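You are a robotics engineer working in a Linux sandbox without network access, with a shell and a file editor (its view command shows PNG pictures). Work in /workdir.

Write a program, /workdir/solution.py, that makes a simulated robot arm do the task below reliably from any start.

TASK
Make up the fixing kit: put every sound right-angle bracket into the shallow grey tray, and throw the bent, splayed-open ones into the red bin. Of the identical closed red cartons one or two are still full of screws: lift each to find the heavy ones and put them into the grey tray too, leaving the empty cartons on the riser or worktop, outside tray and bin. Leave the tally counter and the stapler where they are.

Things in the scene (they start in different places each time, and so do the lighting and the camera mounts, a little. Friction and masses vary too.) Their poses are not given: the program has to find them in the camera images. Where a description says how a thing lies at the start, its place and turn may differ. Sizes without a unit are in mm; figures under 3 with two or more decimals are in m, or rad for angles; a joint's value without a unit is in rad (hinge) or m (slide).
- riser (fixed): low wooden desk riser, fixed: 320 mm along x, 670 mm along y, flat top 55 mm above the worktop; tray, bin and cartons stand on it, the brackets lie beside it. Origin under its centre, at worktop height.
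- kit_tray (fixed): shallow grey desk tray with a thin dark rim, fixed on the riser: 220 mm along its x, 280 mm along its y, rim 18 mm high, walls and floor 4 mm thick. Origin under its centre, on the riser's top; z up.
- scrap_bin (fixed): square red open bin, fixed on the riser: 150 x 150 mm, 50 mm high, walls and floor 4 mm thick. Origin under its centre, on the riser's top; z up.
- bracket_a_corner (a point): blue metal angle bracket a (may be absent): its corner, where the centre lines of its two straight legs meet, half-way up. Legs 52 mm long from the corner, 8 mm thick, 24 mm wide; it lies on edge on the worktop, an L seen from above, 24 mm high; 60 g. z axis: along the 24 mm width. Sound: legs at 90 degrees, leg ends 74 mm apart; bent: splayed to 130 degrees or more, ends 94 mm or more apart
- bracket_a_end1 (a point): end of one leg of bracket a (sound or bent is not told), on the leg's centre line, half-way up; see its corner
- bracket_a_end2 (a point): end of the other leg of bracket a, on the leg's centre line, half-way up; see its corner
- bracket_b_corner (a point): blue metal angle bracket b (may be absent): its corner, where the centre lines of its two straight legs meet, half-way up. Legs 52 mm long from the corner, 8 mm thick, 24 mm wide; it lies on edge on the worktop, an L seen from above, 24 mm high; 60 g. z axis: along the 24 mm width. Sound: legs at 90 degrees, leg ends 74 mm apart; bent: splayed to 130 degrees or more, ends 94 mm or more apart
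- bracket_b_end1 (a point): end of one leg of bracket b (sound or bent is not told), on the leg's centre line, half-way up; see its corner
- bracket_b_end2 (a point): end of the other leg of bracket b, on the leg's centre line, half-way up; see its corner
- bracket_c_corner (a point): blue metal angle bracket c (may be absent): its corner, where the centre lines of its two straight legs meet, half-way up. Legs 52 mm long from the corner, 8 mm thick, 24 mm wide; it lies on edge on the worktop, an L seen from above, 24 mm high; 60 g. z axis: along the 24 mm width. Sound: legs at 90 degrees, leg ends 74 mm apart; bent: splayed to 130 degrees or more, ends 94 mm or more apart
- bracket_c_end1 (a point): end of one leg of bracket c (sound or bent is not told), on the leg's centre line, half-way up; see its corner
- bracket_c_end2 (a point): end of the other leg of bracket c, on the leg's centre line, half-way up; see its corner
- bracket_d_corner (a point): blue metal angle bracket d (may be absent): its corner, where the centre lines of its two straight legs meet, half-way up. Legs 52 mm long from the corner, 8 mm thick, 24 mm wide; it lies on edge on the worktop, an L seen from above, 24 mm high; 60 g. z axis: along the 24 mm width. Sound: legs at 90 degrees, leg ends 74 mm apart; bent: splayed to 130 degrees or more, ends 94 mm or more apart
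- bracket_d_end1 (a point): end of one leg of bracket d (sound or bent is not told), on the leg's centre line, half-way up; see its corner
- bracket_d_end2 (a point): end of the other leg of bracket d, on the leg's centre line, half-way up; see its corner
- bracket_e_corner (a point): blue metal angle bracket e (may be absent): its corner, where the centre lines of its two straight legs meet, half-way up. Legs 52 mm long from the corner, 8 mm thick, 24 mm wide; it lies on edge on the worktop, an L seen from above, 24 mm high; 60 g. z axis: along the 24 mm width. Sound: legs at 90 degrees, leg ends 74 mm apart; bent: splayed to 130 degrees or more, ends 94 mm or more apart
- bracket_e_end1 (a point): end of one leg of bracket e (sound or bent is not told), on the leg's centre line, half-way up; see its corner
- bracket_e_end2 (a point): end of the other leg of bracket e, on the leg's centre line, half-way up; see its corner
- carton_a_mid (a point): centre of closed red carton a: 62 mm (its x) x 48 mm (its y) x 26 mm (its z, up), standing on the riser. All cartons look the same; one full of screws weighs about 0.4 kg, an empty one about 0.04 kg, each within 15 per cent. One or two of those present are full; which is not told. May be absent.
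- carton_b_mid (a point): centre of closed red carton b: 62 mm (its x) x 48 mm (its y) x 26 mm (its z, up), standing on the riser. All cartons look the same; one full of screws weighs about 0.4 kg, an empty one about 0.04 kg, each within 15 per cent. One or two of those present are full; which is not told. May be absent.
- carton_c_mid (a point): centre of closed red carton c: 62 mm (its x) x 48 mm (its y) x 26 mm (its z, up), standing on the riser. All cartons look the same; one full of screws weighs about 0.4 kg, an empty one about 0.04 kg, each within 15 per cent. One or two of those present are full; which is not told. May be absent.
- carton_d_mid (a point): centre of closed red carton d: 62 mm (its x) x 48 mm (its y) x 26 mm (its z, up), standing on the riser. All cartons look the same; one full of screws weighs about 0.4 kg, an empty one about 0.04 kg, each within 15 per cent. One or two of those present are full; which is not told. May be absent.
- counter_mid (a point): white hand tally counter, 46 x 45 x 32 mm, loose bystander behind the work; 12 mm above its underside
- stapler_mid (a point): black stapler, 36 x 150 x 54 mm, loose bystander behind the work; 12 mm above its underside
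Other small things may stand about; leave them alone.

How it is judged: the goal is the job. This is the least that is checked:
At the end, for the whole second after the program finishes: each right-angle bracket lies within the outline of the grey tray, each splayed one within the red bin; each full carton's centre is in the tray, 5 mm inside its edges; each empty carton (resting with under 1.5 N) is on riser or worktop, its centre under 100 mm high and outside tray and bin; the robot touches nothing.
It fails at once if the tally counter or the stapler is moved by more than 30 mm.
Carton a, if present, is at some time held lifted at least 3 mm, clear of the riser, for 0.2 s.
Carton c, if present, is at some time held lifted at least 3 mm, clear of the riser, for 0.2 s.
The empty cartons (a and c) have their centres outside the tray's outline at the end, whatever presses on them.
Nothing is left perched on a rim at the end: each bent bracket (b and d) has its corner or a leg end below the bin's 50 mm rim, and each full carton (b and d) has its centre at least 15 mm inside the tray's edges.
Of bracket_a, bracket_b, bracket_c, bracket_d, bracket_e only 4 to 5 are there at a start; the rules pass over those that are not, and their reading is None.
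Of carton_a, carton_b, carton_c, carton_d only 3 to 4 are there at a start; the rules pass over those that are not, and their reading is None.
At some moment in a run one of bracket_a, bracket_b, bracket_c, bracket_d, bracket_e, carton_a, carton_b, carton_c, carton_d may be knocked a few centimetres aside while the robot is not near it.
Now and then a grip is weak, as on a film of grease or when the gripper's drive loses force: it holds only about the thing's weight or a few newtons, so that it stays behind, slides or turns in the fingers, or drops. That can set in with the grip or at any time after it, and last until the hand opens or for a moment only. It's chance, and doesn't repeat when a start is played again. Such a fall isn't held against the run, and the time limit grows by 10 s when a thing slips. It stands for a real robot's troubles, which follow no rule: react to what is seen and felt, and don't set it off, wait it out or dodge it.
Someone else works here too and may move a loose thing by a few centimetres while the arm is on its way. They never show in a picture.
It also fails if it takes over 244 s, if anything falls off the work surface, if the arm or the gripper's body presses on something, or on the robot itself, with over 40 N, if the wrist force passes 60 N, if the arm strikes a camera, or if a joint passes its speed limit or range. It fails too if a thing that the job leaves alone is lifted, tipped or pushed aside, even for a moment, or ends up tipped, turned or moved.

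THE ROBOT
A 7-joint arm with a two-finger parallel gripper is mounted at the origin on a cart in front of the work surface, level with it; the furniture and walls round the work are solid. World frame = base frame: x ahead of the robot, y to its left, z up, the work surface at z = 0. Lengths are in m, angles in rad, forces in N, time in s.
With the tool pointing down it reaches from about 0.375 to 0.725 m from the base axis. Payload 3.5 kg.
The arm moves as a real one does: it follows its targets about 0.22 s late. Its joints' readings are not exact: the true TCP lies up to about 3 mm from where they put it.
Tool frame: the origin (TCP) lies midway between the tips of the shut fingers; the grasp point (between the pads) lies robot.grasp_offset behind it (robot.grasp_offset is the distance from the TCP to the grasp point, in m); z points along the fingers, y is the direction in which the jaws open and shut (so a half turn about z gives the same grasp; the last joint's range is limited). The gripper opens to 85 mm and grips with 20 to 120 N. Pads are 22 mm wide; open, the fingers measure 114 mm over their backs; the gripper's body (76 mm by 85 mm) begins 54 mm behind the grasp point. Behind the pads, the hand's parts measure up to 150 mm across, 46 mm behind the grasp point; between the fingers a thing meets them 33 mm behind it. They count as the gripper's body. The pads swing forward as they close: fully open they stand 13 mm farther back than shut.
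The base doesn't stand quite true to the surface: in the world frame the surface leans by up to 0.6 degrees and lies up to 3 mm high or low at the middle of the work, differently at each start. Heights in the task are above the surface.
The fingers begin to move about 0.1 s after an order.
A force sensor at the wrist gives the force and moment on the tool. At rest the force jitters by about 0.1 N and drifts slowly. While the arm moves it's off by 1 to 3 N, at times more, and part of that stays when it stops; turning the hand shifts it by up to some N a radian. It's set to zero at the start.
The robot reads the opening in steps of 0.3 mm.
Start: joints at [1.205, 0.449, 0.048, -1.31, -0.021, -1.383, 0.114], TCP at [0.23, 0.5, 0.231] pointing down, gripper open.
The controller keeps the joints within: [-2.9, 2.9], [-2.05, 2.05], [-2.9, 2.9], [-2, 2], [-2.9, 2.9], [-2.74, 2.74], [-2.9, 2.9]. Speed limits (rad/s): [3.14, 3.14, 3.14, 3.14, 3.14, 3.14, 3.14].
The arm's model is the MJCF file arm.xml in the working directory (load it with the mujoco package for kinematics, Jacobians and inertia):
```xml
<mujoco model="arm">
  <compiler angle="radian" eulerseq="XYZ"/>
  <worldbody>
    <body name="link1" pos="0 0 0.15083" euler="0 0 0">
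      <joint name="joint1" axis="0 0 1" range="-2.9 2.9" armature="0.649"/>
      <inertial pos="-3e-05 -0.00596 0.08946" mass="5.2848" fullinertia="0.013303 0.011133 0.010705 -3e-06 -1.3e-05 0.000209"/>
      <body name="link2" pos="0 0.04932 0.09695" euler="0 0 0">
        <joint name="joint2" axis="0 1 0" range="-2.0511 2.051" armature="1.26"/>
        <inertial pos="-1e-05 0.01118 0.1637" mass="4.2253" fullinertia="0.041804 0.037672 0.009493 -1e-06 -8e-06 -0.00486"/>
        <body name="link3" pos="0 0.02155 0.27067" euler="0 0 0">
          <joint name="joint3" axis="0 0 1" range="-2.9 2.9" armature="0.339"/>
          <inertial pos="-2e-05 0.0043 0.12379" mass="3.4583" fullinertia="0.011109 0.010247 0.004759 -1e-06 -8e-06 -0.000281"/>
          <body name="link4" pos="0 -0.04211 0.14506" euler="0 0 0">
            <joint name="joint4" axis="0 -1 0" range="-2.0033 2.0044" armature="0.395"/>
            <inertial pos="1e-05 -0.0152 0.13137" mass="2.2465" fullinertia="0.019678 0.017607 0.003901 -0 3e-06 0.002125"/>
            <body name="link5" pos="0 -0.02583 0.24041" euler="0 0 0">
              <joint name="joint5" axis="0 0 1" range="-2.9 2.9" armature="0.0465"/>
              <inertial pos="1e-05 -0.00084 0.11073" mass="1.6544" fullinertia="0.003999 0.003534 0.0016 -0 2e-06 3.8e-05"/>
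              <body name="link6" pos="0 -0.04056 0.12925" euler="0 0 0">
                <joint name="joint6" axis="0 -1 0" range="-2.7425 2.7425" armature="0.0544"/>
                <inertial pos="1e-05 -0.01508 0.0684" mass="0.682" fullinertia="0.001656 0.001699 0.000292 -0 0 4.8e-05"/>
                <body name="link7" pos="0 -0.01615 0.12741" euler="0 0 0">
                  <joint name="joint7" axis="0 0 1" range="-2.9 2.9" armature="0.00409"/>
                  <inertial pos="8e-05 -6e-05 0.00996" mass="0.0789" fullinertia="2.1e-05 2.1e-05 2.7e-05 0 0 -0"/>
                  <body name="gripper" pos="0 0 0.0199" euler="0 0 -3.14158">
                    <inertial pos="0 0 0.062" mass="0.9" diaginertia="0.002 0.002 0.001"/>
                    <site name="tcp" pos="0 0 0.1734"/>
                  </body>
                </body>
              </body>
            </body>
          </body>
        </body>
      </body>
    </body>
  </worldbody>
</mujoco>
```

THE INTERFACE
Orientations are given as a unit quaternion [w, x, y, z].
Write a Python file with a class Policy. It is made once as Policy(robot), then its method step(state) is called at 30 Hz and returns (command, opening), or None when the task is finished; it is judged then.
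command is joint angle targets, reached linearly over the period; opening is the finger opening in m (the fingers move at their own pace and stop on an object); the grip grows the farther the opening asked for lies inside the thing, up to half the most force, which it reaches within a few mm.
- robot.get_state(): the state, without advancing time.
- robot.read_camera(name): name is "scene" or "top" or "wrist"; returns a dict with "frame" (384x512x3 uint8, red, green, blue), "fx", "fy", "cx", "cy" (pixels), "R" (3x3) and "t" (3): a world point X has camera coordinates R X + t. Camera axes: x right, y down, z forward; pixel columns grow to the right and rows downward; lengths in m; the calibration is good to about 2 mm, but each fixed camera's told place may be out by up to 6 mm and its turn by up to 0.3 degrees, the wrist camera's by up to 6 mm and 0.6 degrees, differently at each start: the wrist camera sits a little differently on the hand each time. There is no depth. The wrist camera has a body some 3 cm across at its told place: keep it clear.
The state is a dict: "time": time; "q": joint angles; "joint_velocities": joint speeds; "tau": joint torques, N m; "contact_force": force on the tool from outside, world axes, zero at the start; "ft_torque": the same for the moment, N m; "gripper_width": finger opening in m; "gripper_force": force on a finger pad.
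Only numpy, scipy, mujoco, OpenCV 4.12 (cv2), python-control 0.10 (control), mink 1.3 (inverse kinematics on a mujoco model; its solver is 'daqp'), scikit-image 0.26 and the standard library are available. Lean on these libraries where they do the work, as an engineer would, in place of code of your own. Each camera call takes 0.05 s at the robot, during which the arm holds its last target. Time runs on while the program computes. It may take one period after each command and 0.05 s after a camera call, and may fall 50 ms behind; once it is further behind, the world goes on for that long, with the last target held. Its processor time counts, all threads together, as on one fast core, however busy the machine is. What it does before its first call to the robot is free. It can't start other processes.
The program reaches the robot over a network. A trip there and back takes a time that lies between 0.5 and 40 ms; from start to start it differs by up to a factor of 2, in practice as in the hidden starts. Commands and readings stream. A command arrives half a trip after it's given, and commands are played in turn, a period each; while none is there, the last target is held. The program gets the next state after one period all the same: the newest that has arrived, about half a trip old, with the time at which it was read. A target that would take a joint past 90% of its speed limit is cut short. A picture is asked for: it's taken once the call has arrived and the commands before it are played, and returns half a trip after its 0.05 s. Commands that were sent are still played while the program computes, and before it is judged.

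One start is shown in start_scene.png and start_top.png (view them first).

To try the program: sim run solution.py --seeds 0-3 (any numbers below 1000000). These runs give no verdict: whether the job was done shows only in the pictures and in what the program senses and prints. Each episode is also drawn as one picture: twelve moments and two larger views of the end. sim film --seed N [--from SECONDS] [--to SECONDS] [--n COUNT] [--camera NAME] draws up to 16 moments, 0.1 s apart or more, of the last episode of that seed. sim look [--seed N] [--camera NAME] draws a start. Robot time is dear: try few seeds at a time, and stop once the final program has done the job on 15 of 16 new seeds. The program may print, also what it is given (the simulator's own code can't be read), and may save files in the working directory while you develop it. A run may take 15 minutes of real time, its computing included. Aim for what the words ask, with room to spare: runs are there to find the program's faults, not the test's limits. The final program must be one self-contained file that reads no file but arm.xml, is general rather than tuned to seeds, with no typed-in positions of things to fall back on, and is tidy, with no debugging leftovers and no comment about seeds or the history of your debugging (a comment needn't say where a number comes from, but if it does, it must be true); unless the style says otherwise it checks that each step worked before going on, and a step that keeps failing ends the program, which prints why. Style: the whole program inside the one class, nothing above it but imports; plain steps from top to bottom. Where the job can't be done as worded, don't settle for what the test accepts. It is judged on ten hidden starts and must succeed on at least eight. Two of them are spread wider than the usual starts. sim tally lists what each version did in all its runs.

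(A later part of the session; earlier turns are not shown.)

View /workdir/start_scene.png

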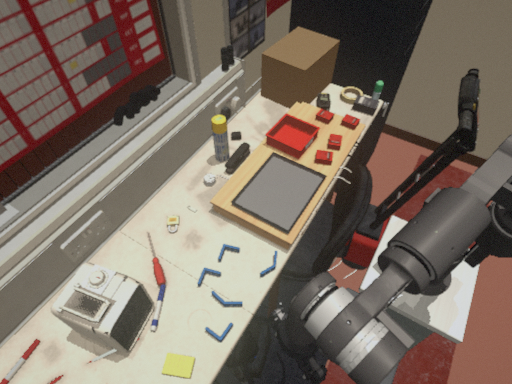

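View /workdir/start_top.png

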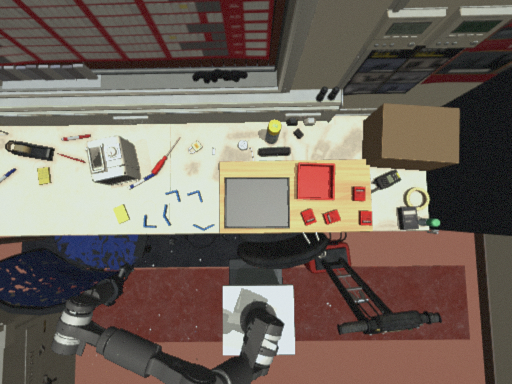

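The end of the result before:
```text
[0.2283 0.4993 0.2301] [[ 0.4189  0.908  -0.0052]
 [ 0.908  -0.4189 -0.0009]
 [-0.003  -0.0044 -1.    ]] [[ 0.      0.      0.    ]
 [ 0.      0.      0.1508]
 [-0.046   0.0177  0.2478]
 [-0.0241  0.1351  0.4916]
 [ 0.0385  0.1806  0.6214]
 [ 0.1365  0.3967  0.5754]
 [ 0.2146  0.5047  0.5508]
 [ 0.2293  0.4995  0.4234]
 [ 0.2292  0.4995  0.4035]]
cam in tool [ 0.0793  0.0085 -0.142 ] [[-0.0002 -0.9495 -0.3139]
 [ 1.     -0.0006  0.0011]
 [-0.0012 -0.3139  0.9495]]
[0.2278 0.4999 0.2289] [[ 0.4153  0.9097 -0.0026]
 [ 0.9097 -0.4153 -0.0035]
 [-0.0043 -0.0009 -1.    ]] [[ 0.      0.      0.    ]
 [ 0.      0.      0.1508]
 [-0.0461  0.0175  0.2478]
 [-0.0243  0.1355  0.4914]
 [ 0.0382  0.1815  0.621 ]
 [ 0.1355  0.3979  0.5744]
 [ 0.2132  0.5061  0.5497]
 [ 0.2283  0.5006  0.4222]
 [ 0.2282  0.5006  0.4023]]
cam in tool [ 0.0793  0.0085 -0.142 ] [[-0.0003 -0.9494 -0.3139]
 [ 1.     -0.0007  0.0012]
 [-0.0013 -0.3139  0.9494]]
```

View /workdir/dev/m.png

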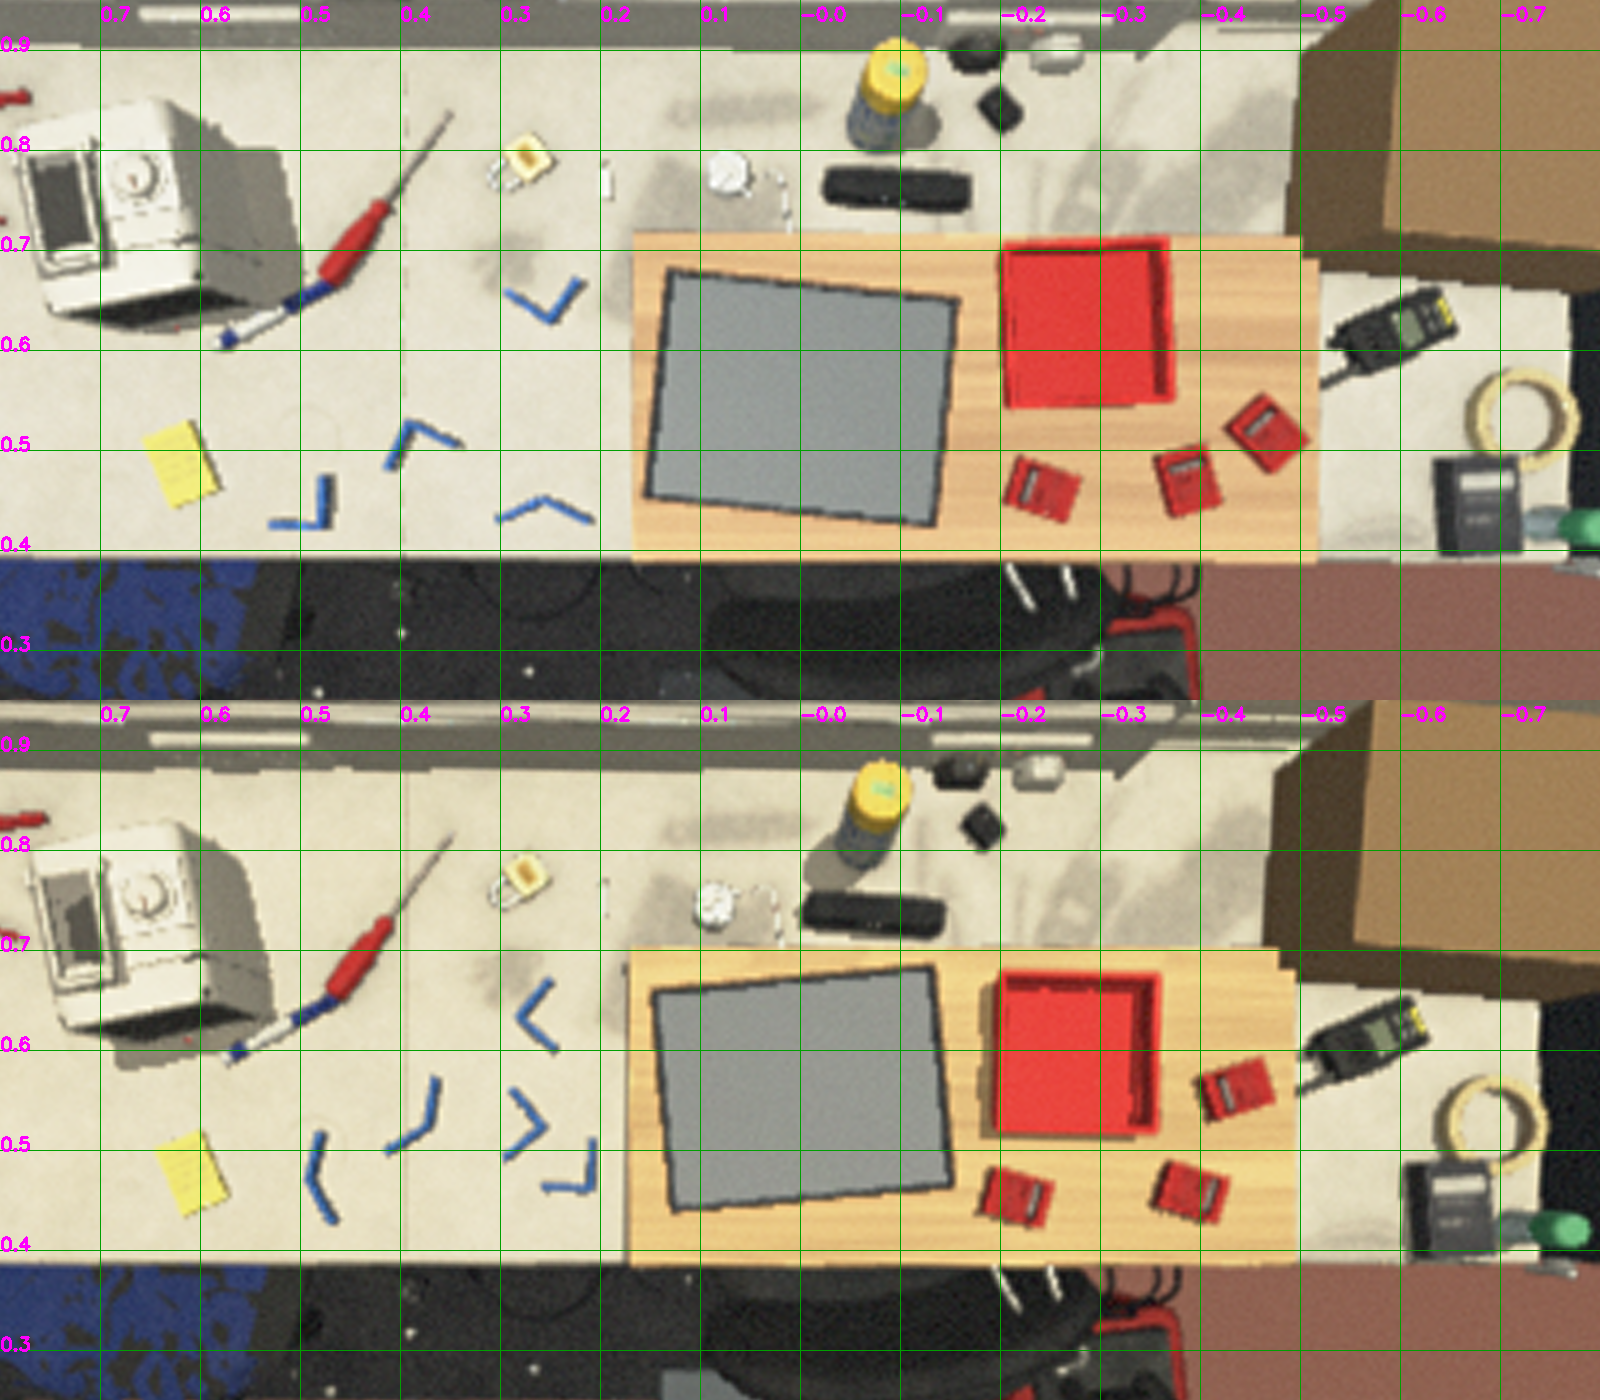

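```bash
cd /workdir; for s in $(seq 7 22); do sim look --seed $s --camera top >/dev/null; done; python -c "
import cv2,numpy as np
ims=[cv2.resize(cv2.imread(f'pics/look_{s}.png')[110:250,110:420],None,fx=1.6,fy=1.6,interpolation=cv2.INTER_CUBIC) for s in range(7,23)]
cv2.imwrite('dev/m.png',np.vstack([np.hstack(ims[i:i+4]) for i in range(0,16,4)]))"
cat > probe2.py <<'E'
import numpy as np, pickle, os, time, mujoco, mink
class Policy:
    def __init__(s, robot):
        s.model=mujoco.MjModel.from_xml_path('arm.xml')
        s.cfg=mink.Configuration(s.model); s.data=mujoco.MjData(s.model)
        s.task=mink.FrameTask('tcp','site',1.,.5); s.post=mink.PostureTask(s.model,[0,0,.02,0,.02,0,0]); s.post.set_target(np.zeros(7))
        s.lim=[mink.ConfigurationLimit(s.model)]
        s.r=robot; s.st=robot.get_state(); s.q=s.st['q'].copy(); s.cfg.update(s.q)
        p,R=s.fk(s.q); s.pose=np.r_[p,np.arctan2(R[1,0],R[0,0])]; s.w=.085
        s.log=[]; s.pics=[]; s.g=s.run()
    def fk(s,q):
        s.data.qpos[:]=q; mujoco.mj_kinematics(s.model,s.data); return s.data.site_xpos[0].copy(),s.data.site_xmat[0].reshape(3,3).copy()
    def aim(s,P):
        c,n=np.cos(P[3]),np.sin(P[3])
        s.task.set_target(mink.SE3.from_rotation_and_translation(mink.SO3.from_matrix(np.array([[c,n,0],[n,-c,0],[0,0,-1.]])),P[:3]))
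        for _ in range(2): s.cfg.integrate_inplace(mink.solve_ik(s.cfg,[s.task,s.post],1.,'daqp',damping=1e-5,limits=s.lim),1.)
        s.q=s.cfg.q.copy(); s.pose=np.array(P)
    def move(s,P,T):
        a=s.pose.copy(); n=int(T*30)
        for i in range(1,n+1):
            u=i/n; s.aim(a+(np.array(P)-a)*u**3*(10-15*u+6*u*u)); yield
    def wait(s,T):
        for _ in range(int(T*30)): yield
    def pic(s,c='wrist'):
        d=s.r.read_camera(c); d['st']=s.st; d['name']=c; s.pics.append(d)
    def run(s):
        s.pic('top')
        for P,T in [((.5,.35,.25,.6),1.5),((.48,.35,.1,.6),1),((.56,0,.28,0),1.5),((.6,-.27,.24,-.4),1.5),((.6,-.27,.2,1.3),1.5),((.6,-.27,.2,-2.1),2.5),((.47,-.36,.15,-.6),1.5)]:
            yield from s.move(P,T); yield from s.wait(.6); s.pic()
        s.w=0.03; yield from s.wait(.8); s.pic()
        s.w=0
        yield from s.move((.55,0,.15,0),1.5); yield from s.move((.55,0,.075,0),1.); yield from s.wait(.6); s.pic()
        f0=s.st['contact_force'][2]
        while s.st['contact_force'][2]-f0<5 and s.pose[2]>.045:
            s.aim(s.pose-[0,0,.015/30,0]); yield
        p,_=s.fk(s.st['q']); s.aim(np.r_[s.pose[:2],p[2]+.001,0]); yield from s.wait(1)
        for k in range(3):
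            yield from s.move((.55,0,.1,0),.8); yield from s.wait(1.)
            yield from s.move((.55,0,.07,0),.8); yield from s.wait(1.)
        pickle.dump((s.log,s.pics),open('dev/p2.pkl','wb'))
    def step(s,st):
        s.st=st; t=time.process_time()
        try: next(s.g)
        except StopIteration: return None
        s.log.append(dict(st,cmd=s.pose.copy(),qc=s.q.copy(),p=s.fk(st['q'])[0],w=s.w,cpu=time.process_time()-t))
        return s.q,s.w
E
sim run probe2.py --seeds 1
```

View /workdir/dev/m.png

```text
seed 1: ran (34.05 s)
  peaks (forces smoothed over 0.04 s; joint_speed as a share of its limit): {'wrist_N': 16.32, 'joint_speed': 0.81}
seed 1 drawn, picture: /workdir/pics/film_3_1.png
1 run
```

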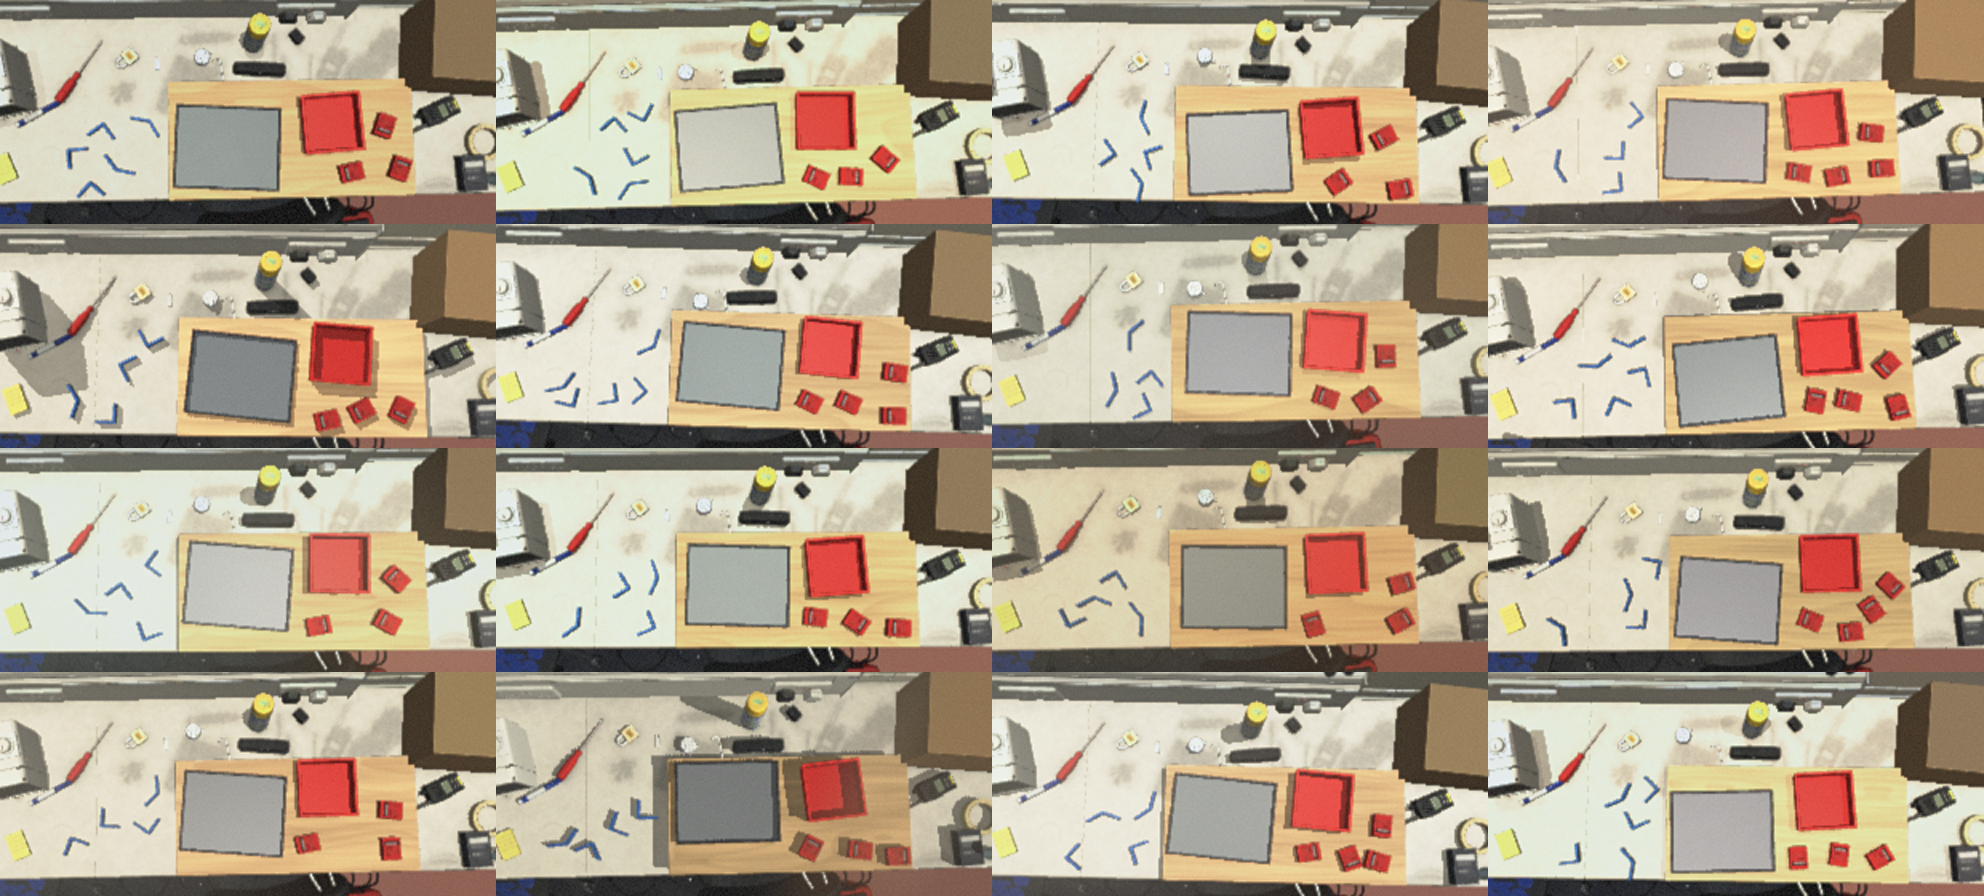

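```bash
cd /workdir; python -c "import matplotlib" ; python -c "
import cv2,numpy as np,pickle
np.set_printoptions(precision=4,suppress=True,linewidth=200)
L,P=pickle.load(open('dev/p2.pkl','rb'))
ims=[p['frame'][...,::-1] for p in P[1:]]
cv2.imwrite('dev/m.png',np.vstack([np.hstack(ims[i:i+3]) for i in range(0,9,3)]))
print(np.median([l['cpu'] for l in L]),max(l['cpu'] for l in L))
for i,l in enumerate(L):
  if i%(10 if l['time']<19.5 or l['time']>23 else 2)==0: print('%.2f'%l['time'],l['cmd'],(l['p']-l['cmd'][:3])*1000,l['contact_force'].round(2),'%.4f'%l['gripper_width'],'%.3f'%abs(l['joint_velocities']).max())
"
```

View /workdir/dev/m.png

```text
0.0 0.0037724239999999964
0.00 [0.2278 0.4999 0.229  1.1424] [-0.0289  0.0159 -0.0022] [0. 0. 0.] 0.0855 0.001
0.39 [0.2544 0.4853 0.231  1.0895] [-24.4246  12.5151  -2.1044] [-0.2  -0.    0.34] 0.0849 0.093
0.72 [0.3469 0.4343 0.2382 0.9051] [-72.4624  41.3572  -6.513 ] [-0.85  0.19 -2.63] 0.0849 0.479
1.06 [0.4515 0.3767 0.2463 0.6966] [-77.764   45.7441  -5.8196] [-2.06 -0.9   1.09] 0.0849 0.653
1.39 [0.4983 0.3509 0.2499 0.6033] [-31.0479  18.0173  -2.5054] [ 1.14  0.23 -0.35] 0.0849 0.388
1.73 [0.5  0.35 0.25 0.6 ] [-1.6873  0.5931 -0.0992] [-0.71 -0.56  0.  ] 0.0849 0.063
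2.06 [0.5  0.35 0.25 0.6 ] [-0.3346  0.4082  0.0899] [-0.85 -0.26  0.02] 0.0849 0.009
2.45 [0.4976 0.35   0.2317 0.6   ] [ 2.0324  0.6482 18.276 ] [-0.67 -0.3   0.53] 0.0849 0.032
2.78 [0.4863 0.35   0.1476 0.6   ] [10.2939 -0.6795 64.6808] [-0.5  -0.01  2.56] 0.0849 0.558
3.12 [0.4801 0.35   0.1004 0.6   ] [ 5.3215 -0.8469 32.8778] [ 0.12 -0.86 -0.21] 0.0849 0.461
3.45 [0.48 0.35 0.1  0.6 ] [ 0.5277 -0.6845  2.6773] [-0.66 -0.07  0.24] 0.0849 0.062
3.78 [0.48 0.35 0.1  0.6 ] [ 0.0002 -0.0312  0.2531] [-0.43 -0.01 -0.16] 0.0849 0.003
4.17 [0.4861 0.3233 0.1138 0.5542] [ -6.4743  25.5004 -14.3237] [-0.69  0.29 -0.42] 0.0849 0.050
4.51 [0.5117 0.2112 0.1714 0.362 ] [-19.1625  89.0075 -45.7883] [-0.89  1.55  0.45] 0.0849 0.453
4.84 [0.5432 0.0735 0.2422 0.1259] [-22.5161 103.7439 -54.8389] [-0.39  0.7  -0.05] 0.0849 0.766
5.17 [0.5591 0.004  0.2779 0.0069] [-10.8701  48.483  -27.3024] [-1.38 -1.55  0.38] 0.0849 0.520
5.51 [0.56 0.   0.28 0.  ] [-1.7911  3.5353 -2.1596] [-1.28 -0.41  0.29] 0.0849 0.096
5.84 [0.56 0.   0.28 0.  ] [-0.2432  0.6893 -0.2021] [-1.38 -0.16  0.06] 0.0849 0.006
6.23 [ 0.5612 -0.0079  0.2788 -0.0118] [-1.1885  8.2082  1.08  ] [-1.67  0.14 -0.02] 0.0849 0.004
6.57 [ 0.5712 -0.0755  0.2688 -0.1119] [-8.4438 55.6218  8.0676] [-2.28  1.14  0.34] 0.0849 0.279
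6.90 [ 0.5873 -0.1843  0.2527 -0.273 ] [-10.7565  83.5711  12.4182] [-1.31  0.09 -0.77] 0.0849 0.522
7.23 [ 0.5983 -0.2586  0.2417 -0.3831] [-7.2967 52.5422  8.1097] [-1.99 -1.51 -1.76] 0.0849 0.512
7.57 [ 0.6  -0.27  0.24 -0.4 ] [-1.1605  5.6317  0.9478] [-2.36 -0.64 -0.32] 0.0849 0.189
7.90 [ 0.6  -0.27  0.24 -0.4 ] [0.1259 0.1302 0.2283] [-1.79  0.32  0.16] 0.0849 0.011
8.30 [ 0.6    -0.27    0.2398 -0.3896] [-0.005  -0.1301  0.3199] [-1.87  0.37  0.31] 0.0849 0.001
8.63 [ 0.6    -0.27    0.2329 -0.0973] [ 0.1749 -0.2363  6.9891] [-1.95  0.64  0.39] 0.0849 0.599
8.97 [ 0.6    -0.27    0.2175  0.5559] [ 0.3002 -0.2955 12.9131] [-1.71 -0.95 -0.11] 0.0849 1.843
9.30 [ 0.6    -0.27    0.2039  1.1338] [ 0.3209 -0.3212 11.5308] [0.37 0.48 0.14] 0.0849 1.879
9.63 [ 0.6    -0.27    0.2     1.2998] [ 0.3146 -0.2998  4.1929] [-0.4  -0.22  0.06] 0.0849 0.792
9.97 [ 0.6  -0.27  0.2   1.3 ] [ 0.1654 -0.3162  0.9688] [ 0.13  0.1  -0.38] 0.0849 0.069
10.30 [ 0.6    -0.27    0.2     1.2999] [-0.0472 -0.1215  0.1566] [0.59 0.   0.09] 0.0849 0.002
10.69 [ 0.6    -0.27    0.2     1.2149] [-0.0533 -0.1278  0.0772] [ 0.38 -0.2   0.06] 0.0849 0.133
11.03 [ 0.6   -0.27   0.2    0.832] [-0.0465 -0.0794  0.0407] [-0.66 -0.42  0.35] 0.0849 0.852
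11.36 [ 0.6    -0.27    0.2     0.1415] [-0.0651 -0.116   0.0016] [0.12 0.33 0.11] 0.0849 1.842
11.69 [ 0.6    -0.27    0.2    -0.6958] [-0.0573 -0.0994  0.0548] [-2.25 -0.07 -1.07] 0.0849 2.434
12.03 [ 0.6    -0.27    0.2    -1.4522] [-0.0604 -0.0763  0.029 ] [-0.61  0.28  0.26] 0.0849 2.382
12.36 [ 0.6    -0.27    0.2    -1.9362] [-0.0668 -0.0986  0.0287] [-1.71  1.73 -0.08] 0.0849 1.705
12.69 [ 0.6    -0.27    0.2    -2.0952] [-0.0904 -0.0994 -0.0051] [-2.05  2.39  0.77] 0.0849 0.734
13.03 [ 0.6  -0.27  0.2  -2.1 ] [-0.0496 -0.1033  0.0399] [-1.66  2.43  0.32] 0.0849 0.084
13.36 [ 0.6  -0.27  0.2  -2.1 ] [-0.0458 -0.1224  0.0745] [-1.43  2.43  0.2 ] 0.0849 0.002
13.75 [ 0.5945 -0.2738  0.1979 -2.0366] [5.327  3.7708 1.7715] [-1.05  2.42  0.4 ] 0.0849 0.075
14.08 [ 0.5587 -0.2986  0.1841 -1.6238] [29.7796 22.3995  8.0071] [-0.22  2.28  0.17] 0.0849 1.093
14.42 [ 0.5064 -0.3348  0.164  -1.0197] [41.337  29.4706 12.6986] [-2.61  1.83 -0.7 ] 0.0849 1.985
14.75 [ 0.4738 -0.3574  0.1515 -0.6441] [23.5281 16.2346  6.7887] [-1.56  0.88 -0.91] 0.0849 1.604
15.08 [ 0.47 -0.36  0.15 -0.6 ] [ 1.6476  3.1136 -1.0987] [-1.94  0.14  0.36] 0.0849 0.381
15.42 [ 0.47 -0.36  0.15 -0.6 ] [-0.1167  0.5998 -0.6522] [-1.77  0.43  0.2 ] 0.0849 0.017
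15.82 [ 0.47 -0.36  0.15 -0.6 ] [ 0.0877  0.2376 -0.06  ] [-2.04  0.5  -0.35] 0.0826 0.001
16.15 [ 0.47 -0.36  0.15 -0.6 ] [ 0.133   0.2069 -0.0669] [-2.03  0.57 -0.04] 0.0342 0.001
16.48 [ 0.47   -0.36    0.15   -0.5999] [ 0.1432  0.1714 -0.0285] [-2.21  0.38  0.06] 0.0299 0.001
16.88 [ 0.4778 -0.3248  0.15   -0.5414] [ -7.7122 -32.2797  -0.094 ] [-2.05 -0.08  0.18] 0.0003 0.095
17.22 [ 0.505  -0.2024  0.15   -0.3374] [-19.1805 -96.3789   0.1411] [-1.97  0.03 -1.65] 0.0000 0.543
17.55 [ 0.5358 -0.0641  0.15   -0.1069] [ -18.9552 -104.1927    0.4628] [-0.7   1.46 -2.1 ] 0.0000 0.818
17.88 [ 0.5495 -0.0022  0.15   -0.0037] [ -8.1505 -42.5075   1.229 ] [0.21 1.37 1.24] 0.0000 0.478
18.22 [0.55   0.     0.1457 0.    ] [-0.6742 -2.4559  4.9937] [-1.13 -0.03  0.53] 0.0000 0.045
18.55 [0.55   0.     0.1078 0.    ] [ 0.7561 -0.1918 30.4136] [-1.92 -0.11  1.21] 0.0000 0.210
18.88 [0.55   0.     0.0764 0.    ] [-0.0123 -0.038  21.7625] [-1.57 -0.4   0.84] 0.0000 0.258
19.22 [0.55  0.    0.075 0.   ] [-0.034  -0.1073  2.0623] [-1.3  -0.22  0.13] 0.0000 0.043
19.55 [0.55  0.    0.075 0.   ] [ 0.0805 -0.0336  0.2055] [-1.25 -0.15 -0.07] 0.0000 0.003
19.62 [0.55  0.    0.075 0.   ] [ 0.0445 -0.082   0.1203] [-1.37 -0.17  0.02] 0.0000 0.002
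19.74 [0.55  0.    0.074 0.   ] [ 0.0287 -0.0592  1.0791] [-1.41 -0.3   0.1 ] 0.0000 0.001
19.81 [0.55  0.    0.073 0.   ] [ 0.045  -0.0656  2.0252] [-1.26 -0.42  0.1 ] 0.0000 0.004
19.88 [0.55  0.    0.072 0.   ] [ 0.0572 -0.0844  2.8031] [-1.2  -0.21  0.02] 0.0000 0.014
19.94 [0.55  0.    0.071 0.   ] [ 0.0652 -0.0639  3.2797] [-1.4  -0.24  0.01] 0.0000 0.020
20.01 [0.55 0.   0.07 0.  ] [0.0219 0.0163 3.529 ] [-1.48 -0.21  0.04] 0.0000 0.024
20.07 [0.55  0.    0.069 0.   ] [-0.0028 -0.0023  3.6822] [-1.86 -0.17  0.12] 0.0000 0.029
20.14 [0.55  0.    0.068 0.   ] [-0.0003  0.0193  3.742 ] [-1.56  0.02  0.24] 0.0000 0.032
20.21 [0.55  0.    0.067 0.   ] [-0.0043  0.0118  3.766 ] [-1.54  0.23  0.26] 0.0000 0.032
20.27 [0.55  0.    0.066 0.   ] [-0.0018  0.0096  3.8305] [-1.36  0.22  0.02] 0.0000 0.033
20.34 [0.55  0.    0.065 0.   ] [-0.0223  0.0171  3.8227] [-1.33 -0.07 -0.08] 0.0000 0.033
20.41 [0.55  0.    0.064 0.   ] [ 0.019  -0.0047  3.8532] [-1.48  0.07 -0.17] 0.0000 0.032
20.48 [0.55  0.    0.063 0.   ] [ 0.0047 -0.0171  3.8349] [-1.19 -0.27 -0.23] 0.0000 0.032
20.54 [0.55  0.    0.062 0.   ] [ 0.0161 -0.0095  3.8702] [-1.14  0.01  0.45] 0.0000 0.033
20.61 [0.55  0.    0.061 0.   ] [ 0.0265 -0.0104  3.8598] [-1.57 -0.69  0.02] 0.0000 0.033
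20.68 [0.55 0.   0.06 0.  ] [0.0179 0.053  3.8599] [-1.47 -0.33  0.35] 0.0000 0.033
20.74 [0.55  0.    0.059 0.   ] [ 0.0223 -0.0262  3.8843] [-1.62 -0.32  0.21] 0.0000 0.033
20.81 [0.55  0.    0.058 0.   ] [-0.0017 -0.0107  3.8439] [-1.64 -0.41  0.17] 0.0000 0.034
20.88 [0.55  0.    0.057 0.   ] [-0.0123 -0.0127  3.8492] [-1.86 -0.69 -0.17] 0.0000 0.034
20.94 [0.55   0.     0.0609 0.    ] [ 0.0091 -0.0562 -1.    ] [-2.06  0.38  7.48] 0.0000 0.014
21.01 [0.55   0.     0.0609 0.    ] [ 0.0236  0.0142 -1.0636] [-6.02  1.06 15.03] 0.0000 0.003
21.07 [0.55   0.     0.0609 0.    ] [ 0.0363 -0.0065 -1.0648] [-6.22  0.91 15.42] 0.0000 0.000
21.14 [0.55   0.     0.0609 0.    ] [ 0.0217  0.0224 -1.0735] [-6.19  0.93 15.6 ] 0.0000 0.001
21.21 [0.55   0.     0.0609 0.    ] [ 0.0051 -0.0018 -1.087 ] [-5.64  0.98 15.26] 0.0000 0.002
21.27 [0.55   0.     0.0609 0.    ] [-0.0075 -0.0138 -1.0579] [-4.22  1.02 14.51] 0.0000 0.001
21.34 [0.55   0.     0.0609 0.    ] [ 0.0003 -0.0059 -1.0598] [-3.5   0.98 13.92] 0.0000 0.001
21.41 [0.55   0.     0.0609 0.    ] [ 0.0107 -0.0071 -1.0612] [-2.9   0.95 13.64] 0.0000 0.001
21.48 [0.55   0.     0.0609 0.    ] [-0.017  -0.0318 -1.0642] [-2.62  1.02 13.64] 0.0000 0.001
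21.54 [0.55   0.     0.0609 0.    ] [-0.006  -0.0125 -1.0448] [-2.5   0.92 13.48] 0.0000 0.001
21.61 [0.55   0.     0.0609 0.    ] [-0.0112 -0.0394 -1.0563] [-2.52  0.88 13.55] 0.0000 0.001
21.68 [0.55   0.     0.0609 0.    ] [-0.0026  0.0291 -1.0514] [-2.41  0.92 13.36] 0.0000 0.001
21.74 [0.55   0.     0.0609 0.    ] [-0.0367 -0.0308 -1.0815] [-2.51  0.9  13.35] 0.0000 0.001
21.81 [0.55   0.     0.0609 0.    ] [ 0.0162 -0.0012 -1.032 ] [-2.34  0.79 13.47] 0.0000 0.001
21.88 [0.55   0.     0.0609 0.    ] [-0.0293 -0.0147 -1.0562] [-2.34  0.88 13.36] 0.0000 0.001
21.94 [0.55   0.     0.0609 0.    ] [-0.0013  0.0414 -1.0894] [-2.37  0.83 13.39] 0.0000 0.001
22.01 [0.55   0.     0.0615 0.    ] [ 0.0064  0.0044 -1.6816] [-2.26  0.93 13.35] 0.0000 0.001
22.07 [0.55   0.     0.0634 0.    ] [ 0.0331  0.0035 -3.5377] [-2.35  0.92 13.42] 0.0000 0.001
22.14 [0.55   0.     0.0668 0.    ] [-0.0008 -0.0422 -6.9975] [-1.29  0.98 12.61] 0.0000 0.002
22.21 [0.55   0.     0.0716 0.    ] [ -0.0211  -0.0045 -11.7845] [-1.08  0.41  6.43] 0.0000 0.005
22.27 [0.55   0.     0.0774 0.    ] [ -0.0846  -0.0247 -17.2318] [-0.76 -0.21 -0.26] 0.0000 0.038
22.34 [0.55   0.     0.0835 0.    ] [ -1.0589  -0.0924 -21.0241] [-1.83 -0.31  0.02] 0.0000 0.165
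22.41 [0.55   0.     0.0892 0.    ] [ -1.6281  -0.1822 -22.4255] [-1.5  -0.42 -0.58] 0.0000 0.179
22.48 [0.55  0.    0.094 0.   ] [ -1.3681  -0.1584 -21.8448] [-0.89 -0.25  0.24] 0.0000 0.166
22.54 [0.55   0.     0.0975 0.    ] [ -0.8187  -0.0508 -19.4513] [-1.2  -0.11 -0.15] 0.0000 0.175
22.61 [0.55   0.     0.0994 0.    ] [ -0.4325  -0.0417 -15.6663] [-0.93 -0.22  0.43] 0.0000 0.168
22.68 [0.55 0.   0.1  0.  ] [ -0.1986  -0.0586 -11.1645] [-0.85 -0.63  0.5 ] 0.0000 0.146
22.74 [0.55 0.   0.1  0.  ] [-0.0429 -0.009  -7.0561] [-1.29 -0.73  0.2 ] 0.0000 0.113
22.81 [0.55 0.   0.1  0.  ] [-0.0251  0.019  -4.1839] [-1.26  0.02  0.37] 0.0000 0.078
22.88 [0.55 0.   0.1  0.  ] [-0.0107 -0.0036 -2.3691] [-1.25  0.08  0.38] 0.0000 0.046
22.94 [0.55 0.   0.1  0.  ] [-0.0626 -0.0076 -1.3667] [-1.27  0.25  0.42] 0.0000 0.028
23.27 [0.55 0.   0.1  0.  ] [-0.0765  0.0689 -0.1425] [-1.49  0.04  0.1 ] 0.0000 0.002
23.61 [0.55 0.   0.1  0.  ] [-0.03    0.0385 -0.0295] [-1.41  0.06  0.06] 0.0000 0.001
23.94 [0.55   0.     0.0954 0.    ] [-0.0393  0.0603  4.5569] [-1.21  0.08  0.02] 0.0000 0.001
24.27 [0.55   0.     0.0746 0.    ] [ 0.9969  0.161  17.1983] [-0.77 -0.37  0.98] 0.0000 0.133
24.61 [0.55 0.   0.07 0.  ] [0.0488 0.0364 3.3089] [-1.2   0.02 -0.14] 0.0000 0.060
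24.94 [0.55 0.   0.07 0.  ] [0.0391 0.0416 0.2266] [-1.3  -0.09  0.06] 0.0000 0.003
25.27 [0.55 0.   0.07 0.  ] [0.0003 0.041  0.0089] [-1.31 -0.12  0.27] 0.0000 0.001
25.61 [0.55   0.     0.0705 0.    ] [ 0.0259  0.0695 -0.4739] [-1.3   0.03  0.22] 0.0000 0.001
25.94 [0.55   0.     0.0873 0.    ] [ -1.8457  -0.0956 -16.4736] [-1.26 -0.23 -0.32] 0.0000 0.126
26.27 [0.55 0.   0.1  0.  ] [-0.1902  0.0112 -8.737 ] [-0.8  -0.55  0.02] 0.0000 0.114
26.61 [0.55 0.   0.1  0.  ] [-0.0672  0.0369 -0.6516] [-1.42 -0.06 -0.28] 0.0000 0.013
26.94 [0.55 0.   0.1  0.  ] [-0.0293 -0.0908 -0.0576] [-1.45 -0.12 -0.02] 0.0000 0.001
27.27 [0.55 0.   0.1  0.  ] [-0.0386 -0.0742 -0.0255] [-1.27 -0.16 -0.05] 0.0000 0.001
27.61 [0.55   0.     0.0917 0.    ] [ 0.0161 -0.0531  8.2742] [-1.28 -0.22 -0.07] 0.0000 0.001
27.94 [0.55   0.     0.0719 0.    ] [ 0.7467  0.0204 15.2951] [-1.39 -0.39  0.39] 0.0000 0.137
28.27 [0.55 0.   0.07 0.  ] [ 0.0509 -0.0587  1.9207] [-1.41 -0.7  -0.12] 0.0000 0.036
28.61 [0.55 0.   0.07 0.  ] [ 0.0309 -0.0393  0.1394] [-1.29 -0.38  0.19] 0.0000 0.002
28.94 [0.55 0.   0.07 0.  ] [-0.0027 -0.0908  0.0226] [-1.25 -0.25  0.1 ] 0.0000 0.001
29.27 [0.55   0.     0.0719 0.    ] [-0.0056 -0.0824 -1.9206] [-1.34 -0.1   0.06] 0.0000 0.001
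29.61 [0.55   0.     0.0917 0.    ] [ -1.6639  -0.2229 -17.7482] [-0.64 -0.21 -0.34] 0.0000 0.111
29.94 [0.55 0.   0.1  0.  ] [-0.0837 -0.0777 -5.5679] [-1.13  0.16  0.17] 0.0000 0.087
30.27 [0.55 0.   0.1  0.  ] [-0.0915 -0.0511 -0.4149] [-1.36  0.02 -0.05] 0.0000 0.007
30.61 [0.55 0.   0.1  0.  ] [-0.0597 -0.0584 -0.0685] [-1.36  0.29  0.05] 0.0000 0.001
30.94 [0.55 0.   0.1  0.  ] [ 0.0074 -0.076   0.0171] [-1.35  0.23 -0.23] 0.0000 0.001
31.27 [0.55   0.     0.0873 0.    ] [ 0.6938  0.0389 12.6568] [-1.12 -0.1   0.46] 0.0000 0.061
31.61 [0.55   0.     0.0705 0.    ] [ 0.4607  0.0041 12.296 ] [-1.23 -0.23 -0.6 ] 0.0000 0.132
31.94 [0.55 0.   0.07 0.  ] [ 0.0304 -0.1081  1.0703] [-1.53  0.16 -0.15] 0.0000 0.021
32.27 [0.55 0.   0.07 0.  ] [ 0.0711 -0.0685  0.1204] [-1.42 -0.14  0.2 ] 0.0000 0.002
32.61 [0.55 0.   0.07 0.  ] [-0.009  -0.0487  0.0061] [-1.49 -0.04  0.19] 0.0000 0.000
```

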